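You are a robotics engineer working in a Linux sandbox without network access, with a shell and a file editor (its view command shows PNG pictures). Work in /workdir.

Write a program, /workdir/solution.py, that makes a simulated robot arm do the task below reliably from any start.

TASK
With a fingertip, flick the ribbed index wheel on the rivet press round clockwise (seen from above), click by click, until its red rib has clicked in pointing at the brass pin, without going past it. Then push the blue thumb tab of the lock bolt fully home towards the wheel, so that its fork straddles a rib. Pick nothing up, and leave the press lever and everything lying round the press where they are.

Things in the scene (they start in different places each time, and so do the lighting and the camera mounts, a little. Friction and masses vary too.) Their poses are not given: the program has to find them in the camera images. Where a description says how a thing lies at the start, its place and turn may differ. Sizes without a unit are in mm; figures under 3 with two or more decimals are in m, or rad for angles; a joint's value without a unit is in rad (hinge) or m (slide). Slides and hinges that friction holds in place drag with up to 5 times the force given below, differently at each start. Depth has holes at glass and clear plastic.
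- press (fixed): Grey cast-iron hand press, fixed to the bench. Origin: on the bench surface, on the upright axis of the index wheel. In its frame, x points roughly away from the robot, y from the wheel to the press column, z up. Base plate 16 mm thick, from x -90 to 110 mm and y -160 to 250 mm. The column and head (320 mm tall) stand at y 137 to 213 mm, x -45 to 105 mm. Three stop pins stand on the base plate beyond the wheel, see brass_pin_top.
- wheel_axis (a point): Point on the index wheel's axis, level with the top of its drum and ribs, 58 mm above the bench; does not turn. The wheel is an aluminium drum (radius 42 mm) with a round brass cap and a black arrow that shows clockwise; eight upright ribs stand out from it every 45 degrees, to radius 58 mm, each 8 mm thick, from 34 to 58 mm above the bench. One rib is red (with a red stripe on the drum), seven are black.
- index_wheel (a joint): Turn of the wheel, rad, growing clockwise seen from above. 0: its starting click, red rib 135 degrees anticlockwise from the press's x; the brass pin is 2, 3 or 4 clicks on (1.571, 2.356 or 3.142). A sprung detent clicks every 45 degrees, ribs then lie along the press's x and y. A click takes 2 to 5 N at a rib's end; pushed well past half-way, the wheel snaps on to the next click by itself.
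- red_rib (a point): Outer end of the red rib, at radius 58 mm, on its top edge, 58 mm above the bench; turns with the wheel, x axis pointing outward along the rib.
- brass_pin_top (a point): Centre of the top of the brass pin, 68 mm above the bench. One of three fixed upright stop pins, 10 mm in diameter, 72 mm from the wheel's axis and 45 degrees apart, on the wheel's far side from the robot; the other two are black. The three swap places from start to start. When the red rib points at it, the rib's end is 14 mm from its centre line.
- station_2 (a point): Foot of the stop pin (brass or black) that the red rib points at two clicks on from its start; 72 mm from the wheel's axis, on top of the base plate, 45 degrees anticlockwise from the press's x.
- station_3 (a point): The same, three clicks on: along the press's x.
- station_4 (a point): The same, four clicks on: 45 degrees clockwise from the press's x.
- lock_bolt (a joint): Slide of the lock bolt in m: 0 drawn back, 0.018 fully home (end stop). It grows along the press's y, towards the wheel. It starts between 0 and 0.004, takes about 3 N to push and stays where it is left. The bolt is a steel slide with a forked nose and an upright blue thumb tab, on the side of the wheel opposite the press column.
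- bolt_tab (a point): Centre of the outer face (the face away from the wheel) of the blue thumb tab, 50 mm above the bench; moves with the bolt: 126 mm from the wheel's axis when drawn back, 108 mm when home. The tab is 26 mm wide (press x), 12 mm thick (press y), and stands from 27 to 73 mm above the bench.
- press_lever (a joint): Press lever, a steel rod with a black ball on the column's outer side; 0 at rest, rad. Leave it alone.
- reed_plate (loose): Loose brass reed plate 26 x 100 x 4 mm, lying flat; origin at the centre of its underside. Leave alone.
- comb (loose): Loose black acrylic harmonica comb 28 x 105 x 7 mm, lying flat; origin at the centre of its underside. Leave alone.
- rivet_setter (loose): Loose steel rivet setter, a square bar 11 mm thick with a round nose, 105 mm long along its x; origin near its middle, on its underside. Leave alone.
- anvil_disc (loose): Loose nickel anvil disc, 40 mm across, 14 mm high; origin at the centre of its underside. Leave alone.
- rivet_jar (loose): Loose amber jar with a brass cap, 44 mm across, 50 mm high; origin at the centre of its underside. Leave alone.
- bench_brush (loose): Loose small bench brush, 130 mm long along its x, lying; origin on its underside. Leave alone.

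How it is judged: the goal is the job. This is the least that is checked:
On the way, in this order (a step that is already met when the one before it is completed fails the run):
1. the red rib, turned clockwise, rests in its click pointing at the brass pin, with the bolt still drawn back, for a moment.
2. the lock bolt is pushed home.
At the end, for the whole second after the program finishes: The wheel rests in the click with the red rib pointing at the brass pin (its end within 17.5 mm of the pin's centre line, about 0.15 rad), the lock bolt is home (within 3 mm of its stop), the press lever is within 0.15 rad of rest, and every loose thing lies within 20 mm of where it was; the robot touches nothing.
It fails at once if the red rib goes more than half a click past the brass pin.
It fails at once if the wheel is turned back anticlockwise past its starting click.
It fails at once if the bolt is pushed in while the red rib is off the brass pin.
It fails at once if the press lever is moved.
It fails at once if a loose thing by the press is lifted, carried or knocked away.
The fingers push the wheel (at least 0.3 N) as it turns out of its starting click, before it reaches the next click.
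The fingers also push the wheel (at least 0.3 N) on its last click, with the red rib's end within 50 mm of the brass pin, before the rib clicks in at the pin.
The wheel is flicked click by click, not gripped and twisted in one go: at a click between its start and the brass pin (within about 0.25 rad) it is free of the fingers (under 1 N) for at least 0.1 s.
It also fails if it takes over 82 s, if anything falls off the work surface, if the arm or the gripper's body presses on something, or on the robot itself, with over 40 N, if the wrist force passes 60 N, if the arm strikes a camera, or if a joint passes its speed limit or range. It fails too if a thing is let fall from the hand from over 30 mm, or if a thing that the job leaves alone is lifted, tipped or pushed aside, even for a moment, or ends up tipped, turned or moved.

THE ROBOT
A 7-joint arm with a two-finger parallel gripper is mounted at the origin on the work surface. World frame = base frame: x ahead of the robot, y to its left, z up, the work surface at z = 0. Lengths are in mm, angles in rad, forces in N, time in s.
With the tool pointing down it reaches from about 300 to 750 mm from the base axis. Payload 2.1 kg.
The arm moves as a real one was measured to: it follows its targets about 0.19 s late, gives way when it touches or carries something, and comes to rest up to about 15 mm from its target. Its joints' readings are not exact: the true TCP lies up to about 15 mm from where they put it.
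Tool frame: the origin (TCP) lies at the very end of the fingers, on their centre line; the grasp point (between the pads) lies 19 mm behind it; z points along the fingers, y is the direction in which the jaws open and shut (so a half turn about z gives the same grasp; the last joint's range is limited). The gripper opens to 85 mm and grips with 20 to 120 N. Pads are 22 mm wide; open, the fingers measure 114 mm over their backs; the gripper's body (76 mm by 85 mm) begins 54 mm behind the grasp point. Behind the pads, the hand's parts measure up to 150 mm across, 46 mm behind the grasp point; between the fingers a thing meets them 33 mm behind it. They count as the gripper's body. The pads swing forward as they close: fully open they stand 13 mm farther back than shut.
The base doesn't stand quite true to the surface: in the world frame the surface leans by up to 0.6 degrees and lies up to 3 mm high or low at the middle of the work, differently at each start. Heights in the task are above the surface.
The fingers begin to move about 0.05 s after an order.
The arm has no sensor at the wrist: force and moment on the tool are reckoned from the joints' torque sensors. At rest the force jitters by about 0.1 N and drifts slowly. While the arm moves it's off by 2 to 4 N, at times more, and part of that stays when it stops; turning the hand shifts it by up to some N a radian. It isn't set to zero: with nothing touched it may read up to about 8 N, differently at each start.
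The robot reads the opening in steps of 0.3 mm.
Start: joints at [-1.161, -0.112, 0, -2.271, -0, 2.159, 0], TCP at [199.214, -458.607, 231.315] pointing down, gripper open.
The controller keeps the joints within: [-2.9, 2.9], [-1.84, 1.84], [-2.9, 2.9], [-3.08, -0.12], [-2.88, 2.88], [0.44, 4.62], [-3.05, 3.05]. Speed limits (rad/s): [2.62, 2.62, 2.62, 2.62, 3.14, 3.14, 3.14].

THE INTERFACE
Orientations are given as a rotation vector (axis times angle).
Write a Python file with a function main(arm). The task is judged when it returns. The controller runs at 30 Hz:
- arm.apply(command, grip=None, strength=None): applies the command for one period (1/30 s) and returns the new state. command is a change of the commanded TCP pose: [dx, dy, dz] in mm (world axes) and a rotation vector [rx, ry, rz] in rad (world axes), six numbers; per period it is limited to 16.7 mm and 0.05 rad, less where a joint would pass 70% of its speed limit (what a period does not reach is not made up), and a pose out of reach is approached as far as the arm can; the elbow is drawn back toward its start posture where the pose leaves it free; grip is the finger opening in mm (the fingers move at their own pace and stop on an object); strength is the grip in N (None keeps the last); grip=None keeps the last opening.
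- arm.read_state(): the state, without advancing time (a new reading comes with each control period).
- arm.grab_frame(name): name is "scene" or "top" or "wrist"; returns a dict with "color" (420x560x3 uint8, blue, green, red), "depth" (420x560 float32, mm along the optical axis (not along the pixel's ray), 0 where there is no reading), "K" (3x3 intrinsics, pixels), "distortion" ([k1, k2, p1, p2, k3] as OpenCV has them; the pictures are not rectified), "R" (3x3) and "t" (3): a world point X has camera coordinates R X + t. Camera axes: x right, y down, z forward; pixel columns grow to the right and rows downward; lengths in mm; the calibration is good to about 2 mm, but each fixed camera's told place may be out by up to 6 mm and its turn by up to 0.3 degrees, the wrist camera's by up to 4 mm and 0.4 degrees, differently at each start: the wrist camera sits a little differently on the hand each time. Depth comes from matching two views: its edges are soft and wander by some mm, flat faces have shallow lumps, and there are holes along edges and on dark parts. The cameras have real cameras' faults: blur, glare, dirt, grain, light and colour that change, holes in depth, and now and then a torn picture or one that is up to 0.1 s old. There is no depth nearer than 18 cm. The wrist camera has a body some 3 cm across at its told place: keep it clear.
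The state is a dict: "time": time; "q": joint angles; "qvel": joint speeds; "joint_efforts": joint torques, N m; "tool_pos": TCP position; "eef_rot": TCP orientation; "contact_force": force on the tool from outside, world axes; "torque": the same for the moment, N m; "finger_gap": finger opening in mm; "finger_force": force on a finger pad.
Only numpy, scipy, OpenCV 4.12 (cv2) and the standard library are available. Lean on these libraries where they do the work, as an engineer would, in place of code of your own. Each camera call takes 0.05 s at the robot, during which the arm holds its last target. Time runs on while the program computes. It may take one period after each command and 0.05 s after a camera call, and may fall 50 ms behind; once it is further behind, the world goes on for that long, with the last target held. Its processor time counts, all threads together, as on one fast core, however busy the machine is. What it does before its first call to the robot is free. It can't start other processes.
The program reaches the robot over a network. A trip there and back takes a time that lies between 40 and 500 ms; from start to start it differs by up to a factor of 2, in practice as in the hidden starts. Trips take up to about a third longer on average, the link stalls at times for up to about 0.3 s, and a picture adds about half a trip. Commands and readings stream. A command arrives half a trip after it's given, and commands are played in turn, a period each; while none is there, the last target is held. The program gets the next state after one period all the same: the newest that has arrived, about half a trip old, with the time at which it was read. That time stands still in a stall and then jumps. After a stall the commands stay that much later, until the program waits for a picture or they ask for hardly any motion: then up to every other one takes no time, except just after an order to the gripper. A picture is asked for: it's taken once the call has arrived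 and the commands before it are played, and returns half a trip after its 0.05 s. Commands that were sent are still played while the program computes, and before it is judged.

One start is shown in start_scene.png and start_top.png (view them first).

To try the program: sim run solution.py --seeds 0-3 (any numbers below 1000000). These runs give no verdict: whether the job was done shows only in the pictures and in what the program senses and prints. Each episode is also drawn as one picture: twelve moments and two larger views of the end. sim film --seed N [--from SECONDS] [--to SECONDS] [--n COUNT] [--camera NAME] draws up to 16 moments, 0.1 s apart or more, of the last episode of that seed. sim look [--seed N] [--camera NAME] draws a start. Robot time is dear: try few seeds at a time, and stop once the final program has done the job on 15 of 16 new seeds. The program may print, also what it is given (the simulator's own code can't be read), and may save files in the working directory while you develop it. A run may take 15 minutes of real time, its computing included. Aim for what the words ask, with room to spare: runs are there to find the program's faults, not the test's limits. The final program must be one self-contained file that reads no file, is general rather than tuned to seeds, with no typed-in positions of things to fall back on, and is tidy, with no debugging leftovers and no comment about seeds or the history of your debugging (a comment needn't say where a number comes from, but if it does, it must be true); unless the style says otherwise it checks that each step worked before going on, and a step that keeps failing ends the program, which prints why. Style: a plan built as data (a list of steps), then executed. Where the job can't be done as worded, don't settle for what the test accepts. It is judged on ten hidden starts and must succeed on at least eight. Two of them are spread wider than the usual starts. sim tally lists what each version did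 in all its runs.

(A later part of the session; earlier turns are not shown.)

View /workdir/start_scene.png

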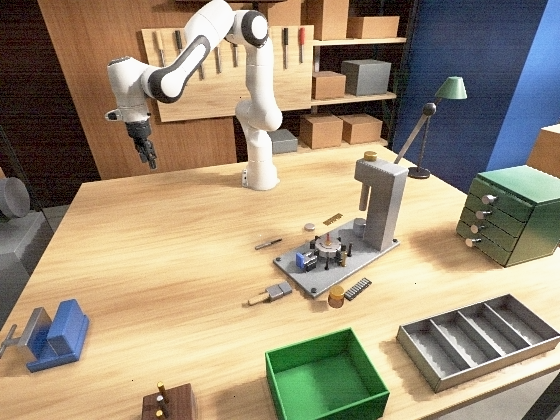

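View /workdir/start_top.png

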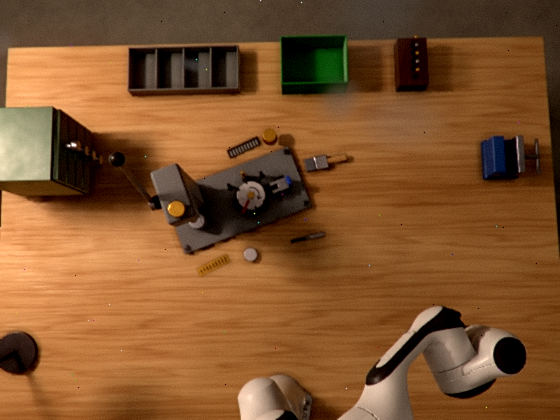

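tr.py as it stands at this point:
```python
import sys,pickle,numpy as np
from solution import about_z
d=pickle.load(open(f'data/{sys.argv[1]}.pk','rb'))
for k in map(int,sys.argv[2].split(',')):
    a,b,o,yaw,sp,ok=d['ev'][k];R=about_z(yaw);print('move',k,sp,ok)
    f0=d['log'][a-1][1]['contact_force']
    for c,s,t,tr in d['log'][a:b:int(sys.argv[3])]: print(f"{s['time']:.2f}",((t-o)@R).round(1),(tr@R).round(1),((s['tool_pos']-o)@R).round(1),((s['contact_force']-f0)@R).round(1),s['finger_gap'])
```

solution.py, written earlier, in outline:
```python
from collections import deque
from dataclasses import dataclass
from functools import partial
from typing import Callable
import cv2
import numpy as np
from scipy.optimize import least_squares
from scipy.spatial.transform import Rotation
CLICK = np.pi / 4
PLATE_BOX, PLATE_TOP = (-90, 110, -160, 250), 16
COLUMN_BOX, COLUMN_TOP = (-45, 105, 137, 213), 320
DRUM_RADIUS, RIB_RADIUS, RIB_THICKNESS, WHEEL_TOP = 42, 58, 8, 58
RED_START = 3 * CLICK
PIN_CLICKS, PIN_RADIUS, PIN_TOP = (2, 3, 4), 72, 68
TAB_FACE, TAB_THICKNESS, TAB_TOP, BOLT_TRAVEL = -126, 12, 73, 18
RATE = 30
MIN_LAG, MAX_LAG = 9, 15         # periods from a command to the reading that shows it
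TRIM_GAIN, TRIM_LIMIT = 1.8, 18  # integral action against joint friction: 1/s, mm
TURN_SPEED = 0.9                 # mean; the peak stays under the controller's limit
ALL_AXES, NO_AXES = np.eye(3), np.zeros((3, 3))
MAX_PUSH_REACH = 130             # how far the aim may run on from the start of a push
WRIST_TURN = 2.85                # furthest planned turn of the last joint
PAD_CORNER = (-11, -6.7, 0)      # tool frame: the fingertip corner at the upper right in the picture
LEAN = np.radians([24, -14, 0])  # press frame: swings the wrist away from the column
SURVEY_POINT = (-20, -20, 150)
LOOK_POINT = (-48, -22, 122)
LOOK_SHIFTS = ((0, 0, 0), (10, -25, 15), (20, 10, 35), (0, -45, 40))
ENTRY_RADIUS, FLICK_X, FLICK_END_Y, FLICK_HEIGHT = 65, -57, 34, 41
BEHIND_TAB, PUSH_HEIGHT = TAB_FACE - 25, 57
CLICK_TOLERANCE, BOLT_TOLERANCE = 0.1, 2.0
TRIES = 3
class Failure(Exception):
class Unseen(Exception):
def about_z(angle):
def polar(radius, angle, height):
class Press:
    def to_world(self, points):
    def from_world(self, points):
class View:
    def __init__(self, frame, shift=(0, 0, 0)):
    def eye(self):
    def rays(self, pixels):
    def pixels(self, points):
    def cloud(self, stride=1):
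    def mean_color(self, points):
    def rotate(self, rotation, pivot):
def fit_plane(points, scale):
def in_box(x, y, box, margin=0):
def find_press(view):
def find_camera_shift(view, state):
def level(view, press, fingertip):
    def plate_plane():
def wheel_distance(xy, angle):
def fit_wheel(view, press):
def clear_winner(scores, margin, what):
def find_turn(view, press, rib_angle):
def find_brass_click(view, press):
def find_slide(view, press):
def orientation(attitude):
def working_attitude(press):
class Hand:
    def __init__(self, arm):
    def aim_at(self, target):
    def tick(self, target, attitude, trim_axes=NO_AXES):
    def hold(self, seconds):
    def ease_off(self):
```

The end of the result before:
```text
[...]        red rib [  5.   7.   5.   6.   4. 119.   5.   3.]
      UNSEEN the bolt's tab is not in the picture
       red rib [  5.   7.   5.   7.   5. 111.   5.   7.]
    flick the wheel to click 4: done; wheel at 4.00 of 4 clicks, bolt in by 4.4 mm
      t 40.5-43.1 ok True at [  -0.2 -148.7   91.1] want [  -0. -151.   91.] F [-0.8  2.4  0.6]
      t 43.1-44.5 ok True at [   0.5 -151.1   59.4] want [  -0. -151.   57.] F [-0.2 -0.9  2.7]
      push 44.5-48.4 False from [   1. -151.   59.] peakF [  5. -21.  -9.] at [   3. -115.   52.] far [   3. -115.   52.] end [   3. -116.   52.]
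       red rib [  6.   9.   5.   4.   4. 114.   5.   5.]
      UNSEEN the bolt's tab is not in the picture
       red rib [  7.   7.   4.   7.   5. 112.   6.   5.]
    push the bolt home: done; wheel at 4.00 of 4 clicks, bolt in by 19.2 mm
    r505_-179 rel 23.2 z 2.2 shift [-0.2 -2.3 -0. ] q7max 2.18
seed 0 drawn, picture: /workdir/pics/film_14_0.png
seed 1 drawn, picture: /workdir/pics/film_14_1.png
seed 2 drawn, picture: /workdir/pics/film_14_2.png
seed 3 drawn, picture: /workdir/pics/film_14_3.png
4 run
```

```bash
cd /workdir; cat > an.py <<'E'
import sys,pickle,numpy as np
from solution import *
for nm in sys.argv[1:]:
    d=pickle.load(open(f'data/{nm}.pk','rb'));print(nm)
    _,_,o,yaw,_,_=d['ev'][-1];R=about_z(yaw)
    for n,f,i,s in d['fr'][2:]:
        r=Robot.__new__(Robot);r.press=Press(o,yaw);r.hand=Hand.__new__(Hand);r.hand.state=s
        v=View(f,d['shift']);a=r.locate_wheel(v);print('  look',round(s['time'],1),np.degrees(a).round(2),(r.press.origin-o).round(1))
    for a,b,o,yaw,sp,ok in d['ev']:
        if sp!=35: continue
        f0=d['log'][a-1][1]['contact_force'];L=d['log'][a+10:b]
        print('  y ',' '.join('%5.1f'%((s['tool_pos']-o)@R)[1] for c,s,*_ in L[:60:2]))
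        print('  x ',' '.join('%5.1f'%((s['tool_pos']-o)@R)[0] for c,s,*_ in L[:60:2]))
        print('  Fy',' '.join('%5.1f'%((s['contact_force']-f0)@R)[1] for c,s,*_ in L[:60:2]))
        print('  ff',' '.join('%5.1f'%s['finger_force'] for c,s,*_ in L[:60:2]));print()
E
python3 an.py r468_-179 r505_-179 r620_63
python3 -c "
import cv2,pickle,numpy as np
a=pickle.load(open('data/e587_-172.pk','rb'))['fr'][5][0]['color'][0:200,0:200]
b=pickle.load(open('data/e467_-172.pk','rb'))['fr'][5][0]['color'][60:260,0:200]
c=pickle.load(open('data/r505_-179.pk','rb'))['fr'][-1][1]['color'][0:200,230:430]
cv2.imwrite('m.png',np.hstack([cv2.resize((255*(i/255.)**.55).astype('u1'),None,fx=3,fy=3,interpolation=cv2.INTER_CUBIC) for i in(a,b,c)]))"
```

View /workdir/m.png

View /workdir/pics/film_14_1.png

```text
r468_-179
  look 6.0 -0.02 [-0.6 -1.1  0.2]
  look 14.7 0.12 [-0.1 -0.5  0. ]
  look 21.9 0.14 [0.1 0.  0.1]
  look 30.0 0.04 [ 0. -0.  0.]
  look 41.1 0.12 [-0.3  0.1 -0.1]
  y  -21.7 -21.0 -19.5 -17.5 -16.3 -16.3 -16.1 -15.9 -15.7 -15.4 -15.1 -14.9 -14.7 -14.5 -14.4 -14.2 -14.1 -13.9 -13.7 -13.6 -13.4 -13.2 -13.1 -13.0 -12.8 -12.6 -12.5  -5.1   7.0  22.8
  x  -56.9 -56.7 -56.5 -56.2 -56.3 -56.1 -56.2 -56.3 -56.3 -56.3 -56.3 -56.3 -56.4 -56.4 -56.4 -56.4 -56.4 -56.4 -56.5 -56.5 -56.5 -56.6 -56.6 -56.6 -56.6 -56.7 -56.7 -56.0 -55.6 -55.4
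  Fy  -0.3  -0.6  -1.0  -1.8  -6.5  -6.4  -7.4  -8.2  -9.2 -10.6 -11.6 -12.7 -13.7 -14.9 -15.6 -16.8 -17.4 -18.5 -19.3 -20.2 -21.2 -22.2 -23.1 -23.8 -24.9 -25.7 -26.7  -7.5  -2.5  -0.5
  ff   0.0   0.0   0.0   0.3   3.1   2.7   3.3   3.7   4.2   5.0   5.4   6.0   6.4   7.0   7.5   8.0   8.4   9.0   9.4   9.9  10.5  11.0  11.5  11.8  12.5  12.9  13.4   2.4   0.4   0.0

  y  -20.9 -19.2 -17.7 -17.1 -17.1 -17.1 -14.0 -12.8 -12.0 -10.7  -8.8  -7.3  -4.4  -1.5   2.2   5.6   9.2  12.7  16.8  20.1  21.7  24.1  27.9  30.6
  x  -57.2 -56.8 -56.5 -56.6 -56.6 -56.6 -56.6 -56.6 -56.5 -56.5 -56.3 -56.2 -55.8 -55.4 -55.2 -55.0 -54.8 -54.8 -54.8 -54.6 -54.5 -54.3 -54.0 -54.0
  Fy  -0.5  -0.6  -3.1  -3.5  -3.5  -3.5  -3.7  -3.5  -3.5  -3.4  -3.0  -3.0  -3.3  -2.7  -2.3  -1.3  -0.2   0.8   1.1  -0.9  -1.4  -2.4  -1.6  -5.4
  ff   0.0   0.0   1.6   1.6   1.6   1.6   1.6   1.4   1.4   1.4   1.3   1.1   0.9   1.1   0.3   0.1   1.1   1.1   0.9   0.0   0.0   0.0   0.0   1.8

  y  -21.7 -20.1 -18.7 -17.7 -17.6 -17.6 -17.6 -16.9 -16.9 -16.7 -16.5 -16.2 -16.0 -15.8 -15.6 -15.4 -15.3 -15.1 -14.9 -14.7 -14.5 -14.3 -14.1 -14.0 -12.1  -4.3   6.9  22.4  34.4  40.5
  x  -57.8 -57.4 -57.2 -57.1 -57.0 -57.0 -57.0 -57.0 -57.0 -57.1 -57.1 -57.1 -57.1 -57.1 -57.2 -57.2 -57.2 -57.3 -57.3 -57.4 -57.4 -57.4 -57.5 -57.6 -57.1 -56.7 -55.6 -55.4 -56.4 -57.4
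  Fy  -0.4  -1.0  -1.1  -5.2  -5.7  -5.7  -5.7  -8.8  -8.7  -9.4 -10.7 -11.9 -12.9 -13.8 -14.8 -15.9 -16.5 -17.9 -19.0 -20.4 -21.5 -22.5 -23.8 -24.6 -12.2  -6.5  -3.8  -0.7  -0.7   0.6
  ff   0.0   0.0   0.1   2.2   2.3   2.3   2.3   3.8   3.7   3.9   4.6   5.2   5.7   6.1   6.6   7.2   7.5   8.3   8.7   9.5  10.0  10.5  11.1  11.6   4.4   1.5   0.5   0.0   0.9   0.0

r505_-179
  look 4.9 0.0 [0.2 0.2 0.5]
  look 15.5 0.01 [-0.2  0.1  0.2]
  look 23.2 0.12 [-0.5 -0.   0.3]
  look 30.6 0.15 [-0.4 -0.   0.3]
  look 39.4 0.05 [-0.1  0.   0.4]
  look 40.5 0.03 [-1.1 -0.6  0.5]
  look 50.8 0.24 [0. 0. 0.]
  look 51.8 0.06 [-0.6 -0.6  0.4]
  y  -21.6 -21.0 -19.9 -18.8 -16.7 -15.3 -13.2 -11.4 -11.4 -11.3 -11.3 -10.9 -10.8 -10.7 -10.6 -10.3 -10.2 -10.1  -9.9  -9.8  -9.6  -9.5  -9.3  -9.2  -9.0  -8.9  -8.8  -8.6  -8.4  -8.3
  x  -56.4 -56.1 -55.4 -54.7 -53.3 -52.5 -51.8 -51.5 -51.4 -51.4 -51.4 -51.5 -51.5 -51.5 -51.6 -51.5 -51.6 -51.6 -51.6 -51.6 -51.6 -51.6 -51.6 -51.6 -51.6 -51.6 -51.6 -51.6 -51.6 -51.6
  Fy   0.2   0.1  -0.4  -0.6  -1.1  -1.2  -1.2  -2.9  -3.1  -3.5  -3.5  -5.2  -5.9  -6.3  -6.8  -7.8  -8.6  -9.3 -10.2 -11.1 -11.8 -12.5 -13.3 -13.8 -15.0 -15.3 -16.1 -17.3 -18.2 -19.2
  ff   0.0   0.0   0.0   0.0   0.0   0.0   0.0   1.6   1.7   1.9   1.9   2.6   2.9   3.2   3.4   4.0   4.4   4.7   5.2   5.6   6.0   6.5   6.9   7.2   7.8   8.0   8.4   8.9   9.3   9.8

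  y  -21.8 -21.3 -20.6 -19.1 -17.6 -15.6 -13.6 -12.5 -11.5 -11.0 -10.9 -10.5  -9.5  -8.2  -6.1  -3.7  -1.5   1.3   5.9   9.9  14.7  17.2  21.5  27.0  29.5  30.3  30.4
  x  -56.2 -55.8 -55.1 -53.8 -52.6 -51.4 -50.8 -50.7 -51.1 -51.1 -51.1 -51.1 -51.3 -51.5 -51.7 -51.9 -52.0 -52.2 -52.8 -53.8 -55.4 -56.3 -57.5 -57.8 -58.1 -58.5 -59.0
  Fy  -0.2  -0.2  -0.1   0.2  -0.0  -0.3  -0.9  -2.1  -2.0  -3.0  -3.3  -3.6  -4.0  -4.3  -4.2  -3.7  -3.6  -2.9  -1.9  -1.1  -0.4  -0.7   1.4   1.0  -0.7  -0.9  -0.9
  ff   0.0   0.0   0.0   0.0   0.0   0.0   0.2   0.9   1.0   1.9   1.9   2.0   1.6   1.7   1.6   1.4   1.1   0.9   0.5   0.2   0.0   0.0   1.1   0.7   0.0   0.0   0.0

  y  -22.0 -21.5 -20.8 -19.0 -17.6 -15.5 -13.7 -12.2 -11.4 -11.0 -10.8 -10.5  -9.9  -8.1  -6.3  -5.2  -1.2   0.8   5.3   9.8  14.1  17.3  21.6  26.3  29.9  30.6  30.6
  x  -56.3 -55.9 -55.2 -53.6 -52.4 -51.3 -50.8 -50.6 -50.8 -50.8 -50.8 -50.9 -51.0 -51.2 -51.4 -51.5 -51.8 -51.9 -52.1 -52.5 -53.1 -53.7 -54.2 -54.3 -54.5 -54.9 -55.3
  Fy  -0.1  -0.4  -0.6  -0.6  -0.6  -0.9  -1.4  -2.5  -3.0  -4.1  -4.9  -5.3  -5.2  -5.5  -5.6  -5.4  -4.7  -4.1  -2.7  -1.8  -1.0  -0.7   0.7   1.2   0.1  -0.1  -0.3
  ff   0.0   0.0   0.0   0.0   0.0   0.0   0.0   0.7   1.2   1.8   1.9   2.0   1.8   1.6   1.6   1.4   1.1   0.9   0.6   0.2   0.0   0.0   1.1   0.6   0.0   0.0   0.0

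  y  -22.0 -21.7 -20.6 -19.2 -17.8 -15.5 -14.3 -12.3 -11.5 -11.0 -10.9 -10.7 -10.5 -10.3 -10.2 -10.0  -9.8  -9.7  -9.5  -9.4  -9.2  -9.1  -8.9  -8.8  -8.6  -8.4  -8.3  -8.2  -8.0  -7.9
  x  -56.2 -55.9 -54.9 -53.7 -52.5 -51.2 -50.8 -50.7 -51.0 -51.0 -51.0 -51.0 -51.1 -51.1 -51.1 -51.1 -51.1 -51.1 -51.1 -51.1 -51.1 -51.1 -51.1 -51.1 -51.1 -51.1 -51.1 -51.1 -51.1 -51.1
  Fy  -0.3  -0.6  -1.1  -1.0  -1.2  -1.4  -1.4  -3.0  -2.8  -4.4  -4.6  -5.5  -6.3  -7.3  -8.0  -8.9  -9.5 -10.3 -11.1 -11.6 -12.6 -13.2 -14.0 -14.7 -15.4 -16.4 -17.2 -17.9 -19.1 -19.6
  ff   0.0   0.0   0.0   0.0   0.0   0.0   0.0   0.8   0.7   1.9   1.9   2.4   2.6   3.0   3.5   3.8   4.2   4.6   5.0   5.3   5.8   6.2   6.7   7.0   7.6   8.0   8.5   8.8   9.3   9.7

r620_63
  look 6.4 0.0 [0.4 1.1 0.4]
  look 16.8 -0.22 [-0.2 -0.   0.4]
  look 26.2 0.14 [-0.4 -0.1  0.4]
  look 27.2 0.16 [-0.7 -0.7  0.3]
  look 37.9 0.05 [-0. -0. -0.]
  look 38.9 0.07 [-0.5 -0.6  0.2]
  y  -21.6 -20.6 -19.0 -17.7 -15.5 -14.1 -13.8 -13.4 -12.8 -12.0 -11.4 -11.3 -11.1 -10.9 -10.7 -10.6 -10.4 -10.3 -10.1 -10.0  -9.8  -9.6  -9.5  -9.4  -9.2  -9.1  -9.0  -8.8  -8.7  -8.5
  x  -56.7 -56.3 -55.5 -54.9 -53.6 -52.7 -52.4 -52.6 -52.6 -52.8 -52.8 -52.9 -52.9 -52.9 -52.9 -52.9 -52.9 -52.9 -52.9 -52.9 -52.9 -52.8 -52.9 -52.8 -52.8 -52.8 -52.8 -52.8 -52.8 -52.8
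  Fy  -0.2  -0.6  -1.1  -1.2  -1.3  -1.4  -2.8  -2.7  -3.6  -3.6  -5.0  -4.9  -6.0  -6.5  -7.3  -8.0  -9.0  -9.9 -10.4 -11.2 -12.2 -12.9 -13.7 -14.5 -15.1 -15.9 -16.6 -17.5 -17.9 -19.0
  ff   0.0   0.0   0.0   0.0   0.0   0.4   1.6   0.9   1.5   1.6   3.0   2.7   3.4   3.8   4.1   4.4   4.9   5.3   5.7   6.0   6.6   7.1   7.5   8.0   8.4   8.9   9.3   9.9  10.2  10.7

  y  -21.7 -21.1 -19.8 -18.5 -16.3 -15.0 -13.8 -13.4 -12.5 -11.2 -10.6 -10.5 -10.3 -10.2 -10.0  -9.9  -9.7  -9.5  -9.4  -9.3  -9.1  -8.9  -8.8  -8.6  -8.5  -8.3  -8.2  -8.0  -7.9  -7.8
  x  -56.1 -55.7 -54.8 -53.9 -52.5 -51.9 -51.2 -51.6 -51.8 -52.0 -52.0 -52.1 -52.1 -52.1 -52.1 -52.1 -52.1 -52.1 -52.1 -52.1 -52.1 -52.1 -52.1 -52.1 -52.1 -52.1 -52.1 -52.1 -52.1 -52.1
  Fy  -0.3  -0.4  -0.6  -0.4  -0.6  -0.7  -2.7  -1.7  -1.9  -2.3  -3.8  -4.1  -5.0  -5.5  -6.3  -7.4  -8.0  -8.7  -9.5  -9.9 -10.6 -11.3 -12.1 -13.0 -13.5 -14.2 -14.7 -15.5 -16.2 -17.0
  ff   0.0   0.0   0.0   0.0   0.0   0.0   1.7   0.6   0.7   1.2   2.6   2.6   3.1   3.4   3.7   4.2   4.6   5.1   5.5   5.8   6.3   6.7   7.1   7.5   8.0   8.4   8.7   9.4   9.8  10.2
```

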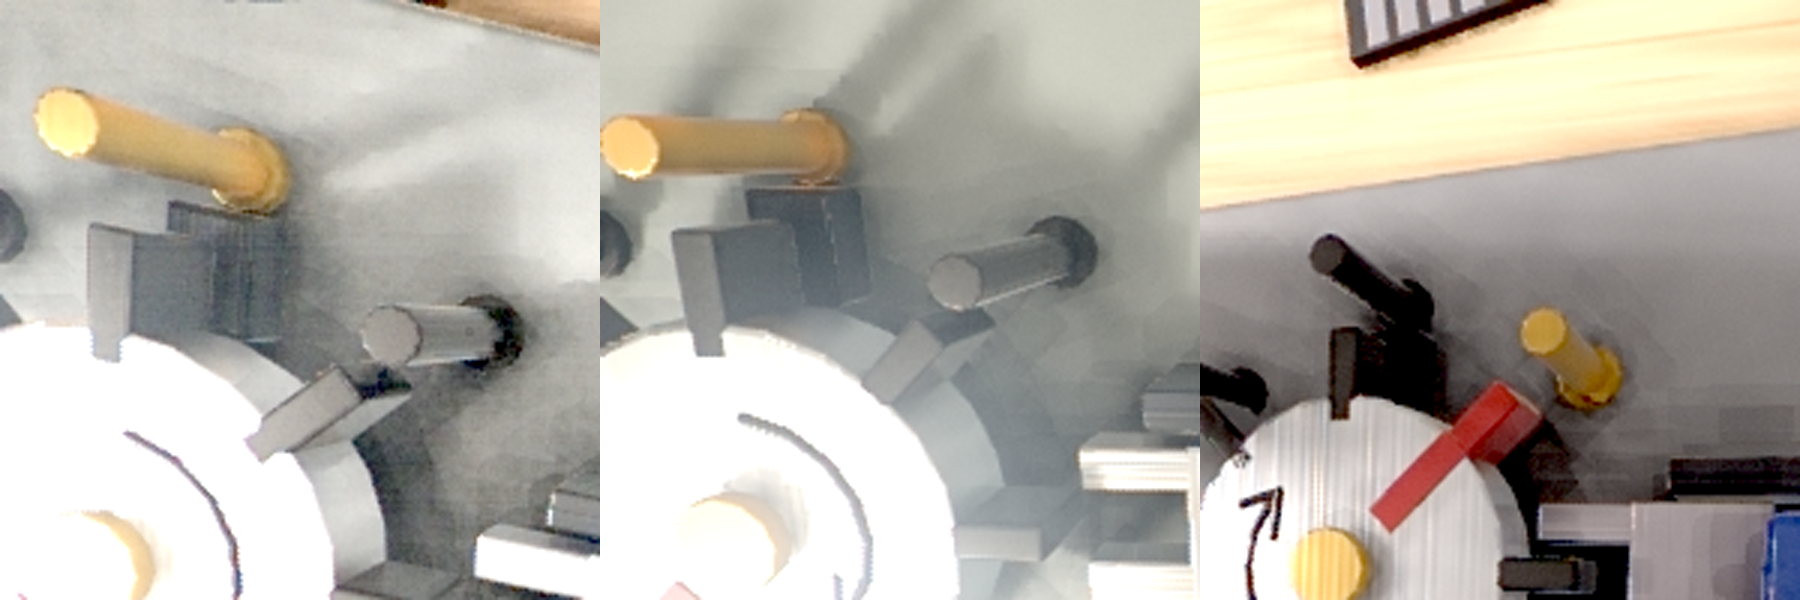

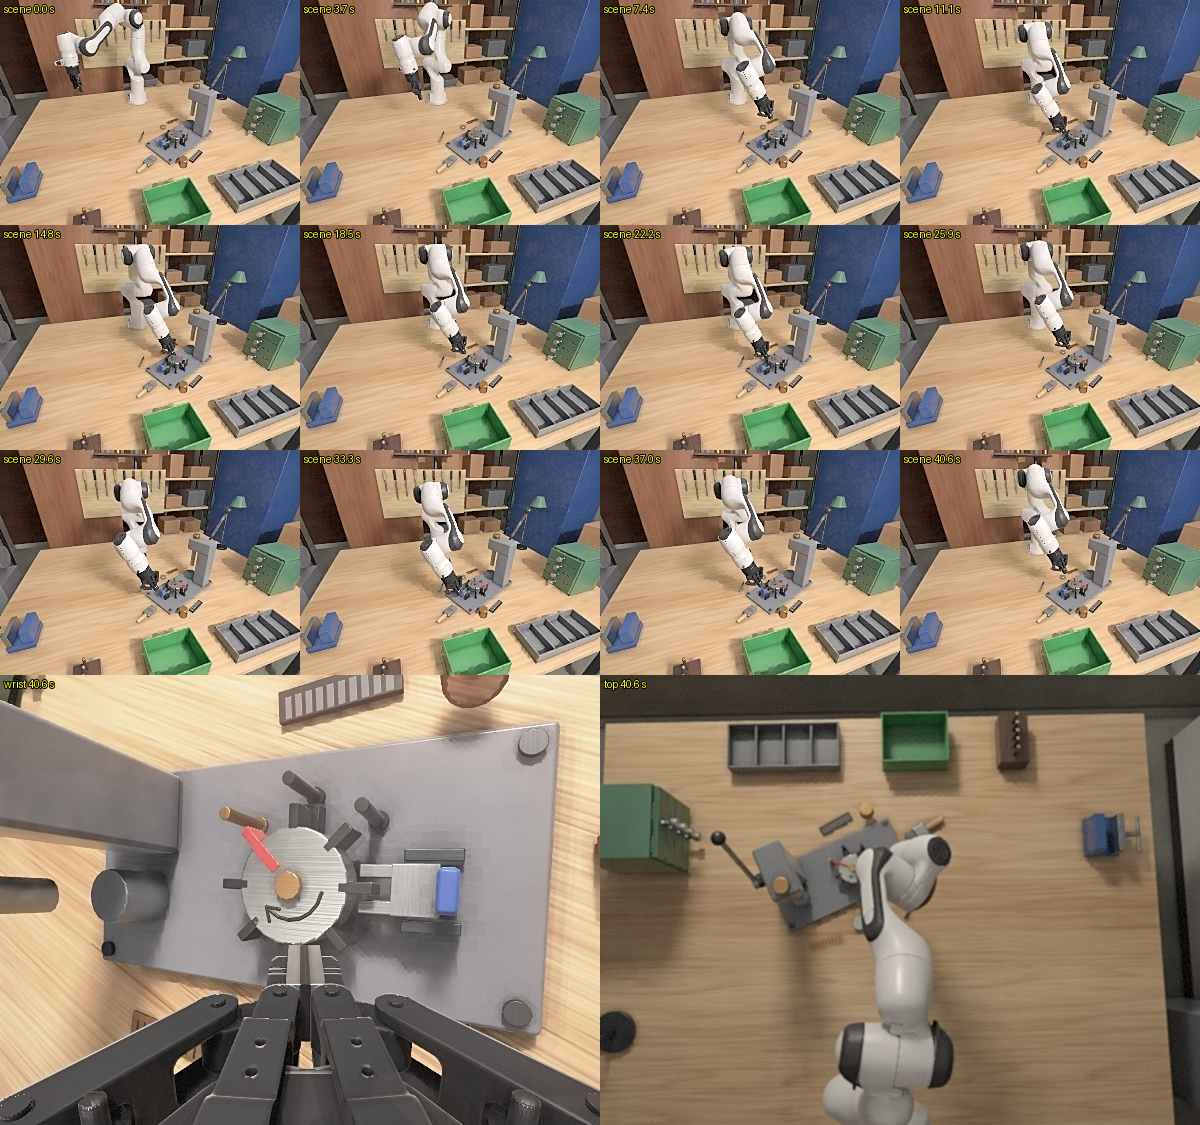

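```bash
cd /workdir; cat > an2.py <<'E'
import sys,pickle,numpy as np
from solution import *
for nm in sys.argv[1:]:
    d=pickle.load(open(f'data/{nm}.pk','rb'));print(nm)
    for k,(a,b,o,yaw,sp,ok) in enumerate(d['ev']):
        if sp!=35: continue
        R=about_z(yaw);L=d['log'];P=lambda i:((L[i][1]['tool_pos']-o)@R).round(1);C=lambda i:((L[i][2]+L[i][3]-o)@R).round(1)
        h=d['ev'][k-1][0]
        print(' hover',C(h-1),P(h-1),'bottom',C(a-1),P(a-1),'| mid cmd',C(a+25),P(a+28),' end',C(b-1),P(b-1))
E
python3 an2.py r468_-179 r505_-179 r620_63 r586_-183; python3 tr.py r505_-179 2,3 4
```

```text
r468_-179
 hover [-58.8 -24.2  72.7] [-60.  -25.1  74.5] bottom [-52.3 -19.7  39.3] [-58.5 -23.   42.5] | mid cmd [-52.1   8.3  38.2] [-56.3 -15.4  41.5]  end [-52.1  36.2  38.2] [-55.9  46.4  39.9]
 hover [-56.  -20.3  70. ] [-61.4 -25.1  73.7] bottom [-53.3 -19.2  38.8] [-58.9 -23.1  41.7] | mid cmd [-53.    8.8  38.8] [-56.5 -10.7  41.5]  end [-54.1  36.8  38.3] [-54.   30.6  40.4]
 hover [-54.7 -21.1  69.2] [-61.1 -25.   73.8] bottom [-53.5 -19.7  39. ] [-58.3 -23.2  42.4] | mid cmd [-52.8   8.3  38.8] [-57.1 -16.7  41.6]  end [-52.9  36.3  38.7] [-56.1  43.3  40.4]
r505_-179
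 hover [-60.1 -27.9  68.4] [-58.7 -24.3  74. ] bottom [-52.1 -26.4  39.5] [-58.5 -20.4  39.8] | mid cmd [-54.6   1.5  39.3] [-51.4 -11.3  40.3]  end [-55.6  29.4  39.4] [-51.3  68.1  33.9]
 hover [-53.8 -29.9  69. ] [-61.4 -23.3  73.3] bottom [-51.2 -27.2  38. ] [-58.4 -23.   41.3] | mid cmd [-54.7   0.9  38.9] [-51.1 -11.   38.5]  end [-62.1  28.8  42.4] [-59.   30.4  38.7]
 hover [-53.2 -29.5  70. ] [-60.6 -23.9  74. ] bottom [-51.2 -27.4  37.9] [-58.6 -23.1  41.3] | mid cmd [-54.6   0.7  38.8] [-50.8 -11.   38.6]  end [-58.4  28.7  40.4] [-55.3  30.6  36.9]
 hover [-53.7 -29.8  69.5] [-61.2 -23.8  73.8] bottom [-51.2 -27.3  37.9] [-58.9 -23.4  41.7] | mid cmd [-54.6   0.7  38.9] [-51.  -11.   38.4]  end [-55.7  28.7  39.3] [-53.5  45.   36.8]
r620_63
 hover [-60.2 -28.1  68.7] [-59.3 -24.7  74.4] bottom [-50.4 -23.2  40.2] [-59.  -21.3  40. ] | mid cmd [-51.9   4.7  39.3] [-52.8 -12.   40.6]  end [-52.4  32.6  39.3] [-47.2  57.9  39. ]
 hover [-55.1 -28.7  68.8] [-62.8 -24.6  72.7] bottom [-50.5 -25.7  37.9] [-58.6 -22.9  40.5] | mid cmd [-53.6   2.3  39.1] [-52.  -11.2  38.8]  end [-55.8  30.   39.9] [-49.7  52.3  39.2]
r586_-183
 hover [-59.2 -28.8  68.5] [-59.2 -24.5  74.1] bottom [-50.5 -25.3  39.6] [-59.3 -21.5  40.5] | mid cmd [-52.    2.6  38.2] [-53.1 -11.4  41.6]  end [-52.7  30.5  38.1] [-53.6  65.1  37.3]
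 hover [-52.3 -30.7  68.2] [-61.2 -24.8  74.2] bottom [-50.  -24.7  37.6] [-58.4 -22.6  39.1] | mid cmd [-52.2   3.4  39.6] [-52.  -10.7  40.7]  end [-54.   31.2  39.7] [-52.8  69.9  39. ]
 hover [-53.  -29.9  69.3] [-60.8 -25.1  74. ] bottom [-50.3 -24.9  37.6] [-58.1 -22.   39.7] | mid cmd [-51.3   3.1  39. ] [-52.5 -10.7  41.3]  end [-54.   31.   38.9] [-51.7  39.9  39.8]
move 2 55 True
5.22 [-23.2 -13.7 149.1] [0. 0. 0.] [-26.6 -11.5 147.4] [-0.3  0.1  0. ] 0.0
5.36 [-24.  -14.  147.9] [ 0.8 -0.6  0.4] [-26.6 -11.4 147.3] [-0.2  0.   0. ] 0.0
5.47 [-26.5 -14.7 144.5] [ 1.6 -1.1  0.9] [-26.6 -11.3 147.3] [-0.2  0.   0.1] 0.0
5.63 [-30.5 -15.9 139. ] [ 2.4 -1.7  1.3] [-26.8 -11.8 147.2] [ 0.2  0.2 -0.2] 0.0
5.77 [-35.7 -17.5 131.8] [ 3.1 -2.1  1.3] [-27.3 -13.1 147.2] [ 0.7  0.7 -0.2] 0.0
5.89 [-41.7 -19.3 123.4] [ 3.5 -2.3  1. ] [-28.5 -15.  146.4] [ 1.2  0.9 -0.4] 0.0
6.02 [-48.3 -21.3 114.3] [ 4.1 -2.1  0.6] [-31.2 -16.9 142.7] [1.5 0.7 0. ] 0.0
6.16 [-54.9 -23.3 105.2] [ 4.5 -1.7  0.1] [-36.2 -19.  134.6] [1.7 0.5 0.6] 0.0
6.28 [-60.1 -24.9  96.2] [ 4.8 -1.3 -0.2] [-41.5 -20.7 125.6] [ 1.9 -0.4  0.8] 0.0
6.42 [-60.1 -24.9  86.7] [ 4.9 -0.9 -0.3] [-47.7 -22.2 114.8] [ 1.6 -0.6  0.7] 0.0
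6.55 [-60.1 -24.9  79.3] [ 4.7 -0.8 -0.3] [-52.9 -23.3 105.6] [ 1.1 -0.3  0.9] 0.0
6.68 [-60.1 -24.9  74.3] [ 4.3 -0.8  0.1] [-55.9 -23.6  96.5] [ 0.9 -0.1  1.6] 0.0
6.83 [-60.1 -24.9  72.1] [ 3.5 -1.1  0.1] [-57.2 -23.7  87.5] [ 0.4 -0.6  0.8] 0.0
6.96 [-60.1 -24.9  72. ] [ 2.9 -1.4  0. ] [-57.9 -24.   80.6] [-0.  -0.5  0.5] 0.0
7.09 [-60.1 -24.9  72. ] [ 2.4 -1.6  0. ] [-58.4 -24.   76.2] [ 0.2 -1.3  0.8] 0.0
7.23 [-60.1 -24.9  72. ] [ 2.  -1.8 -0.1] [-58.7 -23.9  74.5] [ 0.5 -1.4  0.7] 0.0
7.32 [-60.1 -24.9  72. ] [ 1.8 -2.  -0.5] [-58.7 -23.9  74.5] [ 0.4 -1.3  0.7] 0.0
7.50 [-60.1 -24.9  72. ] [ 1.6 -2.1 -0.8] [-58.7 -23.9  74.5] [ 0.4 -1.4  0.7] 0.0
7.62 [-60.1 -24.9  72. ] [ 1.3 -2.3 -1.4] [-58.6 -24.   74.5] [ 0.4 -1.4  0.6] 0.0
7.77 [-60.1 -24.9  72. ] [ 0.9 -2.5 -2. ] [-58.6 -24.1  74.5] [ 0.4 -1.2  0.6] 0.0
7.89 [-60.1 -24.9  72. ] [ 0.6 -2.7 -2.6] [-58.6 -24.2  74.5] [ 0.4 -1.2  0.5] 0.0
8.03 [-60.1 -24.9  72. ] [ 0.2 -2.9 -3.2] [-58.6 -24.2  74.3] [ 0.5 -1.2  0.8] 0.0
move 3 30 True
8.13 [-60.1 -24.9  72. ] [-0.1 -3.  -3.7] [-58.7 -24.3  74. ] [-0.1 -0.1  0. ] 0.0
8.30 [-60.1 -24.9  70.7] [-0.4 -3.2 -4.1] [-59.  -24.2  73.1] [ 0.1 -0.  -0.1] 0.0
8.43 [-60.1 -24.9  67.2] [-0.6 -3.3 -4.3] [-59.3 -24.3  72.5] [ 0.2 -0.1 -0.2] 0.0
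8.57 [-60.1 -24.9  61.9] [-0.8 -3.4 -4.3] [-59.6 -24.6  71.6] [ 0.3  0.1 -0.5] 0.0
8.70 [-60.1 -24.9  55.6] [-0.8 -3.5 -4.3] [-60.1 -24.9  69.5] [ 0.3  0.4 -0.2] 0.0
8.83 [-60.1 -24.9  49.3] [-0.8 -3.4 -4.4] [-60.6 -25.2  65.4] [ 0.1  0.6 -0.2] 0.0
8.96 [-59.5 -24.3  44.3] [-0.6 -3.3 -4.3] [-61.3 -25.6  60. ] [ 0.2  0.8 -0.5] 0.0
9.10 [-57.7 -22.5  41.9] [-0.2 -3.1 -4.2] [-62.3 -25.9  52.9] [ 0.3  0.8 -0.6] 0.0
9.22 [-57.  -21.9  41. ] [ 0.4 -2.9 -4.2] [-62.9 -25.6  46.7] [-0.3  0.3 -0.5] 0.0
9.34 [-57.  -21.9  41. ] [ 1.1 -2.8 -4.1] [-62.5 -24.1  42.3] [-0.9  0.1 -1. ] 0.0
9.49 [-57.  -21.9  41. ] [ 1.8 -2.9 -3.6] [-61.  -21.7  39.6] [-1.  -0.2 -1.1] 0.0
9.63 [-57.  -21.9  41. ] [ 2.7 -3.1 -3.1] [-60.1 -20.6  39.1] [-1.  -0.3 -1.1] 0.0
9.76 [-57.  -21.9  41. ] [ 3.4 -3.5 -2.6] [-59.8 -20.3  39.1] [-1.  -0.4 -1.2] 0.0
9.90 [-57.  -21.9  41. ] [ 4.  -3.9 -2.2] [-59.5 -20.2  39.2] [-1.2 -0.4 -1.3] 0.0
10.03 [-57.  -21.9  41. ] [ 4.6 -4.3 -1.8] [-58.9 -20.2  39.6] [-1.2  0.1 -1.5] 0.0
```

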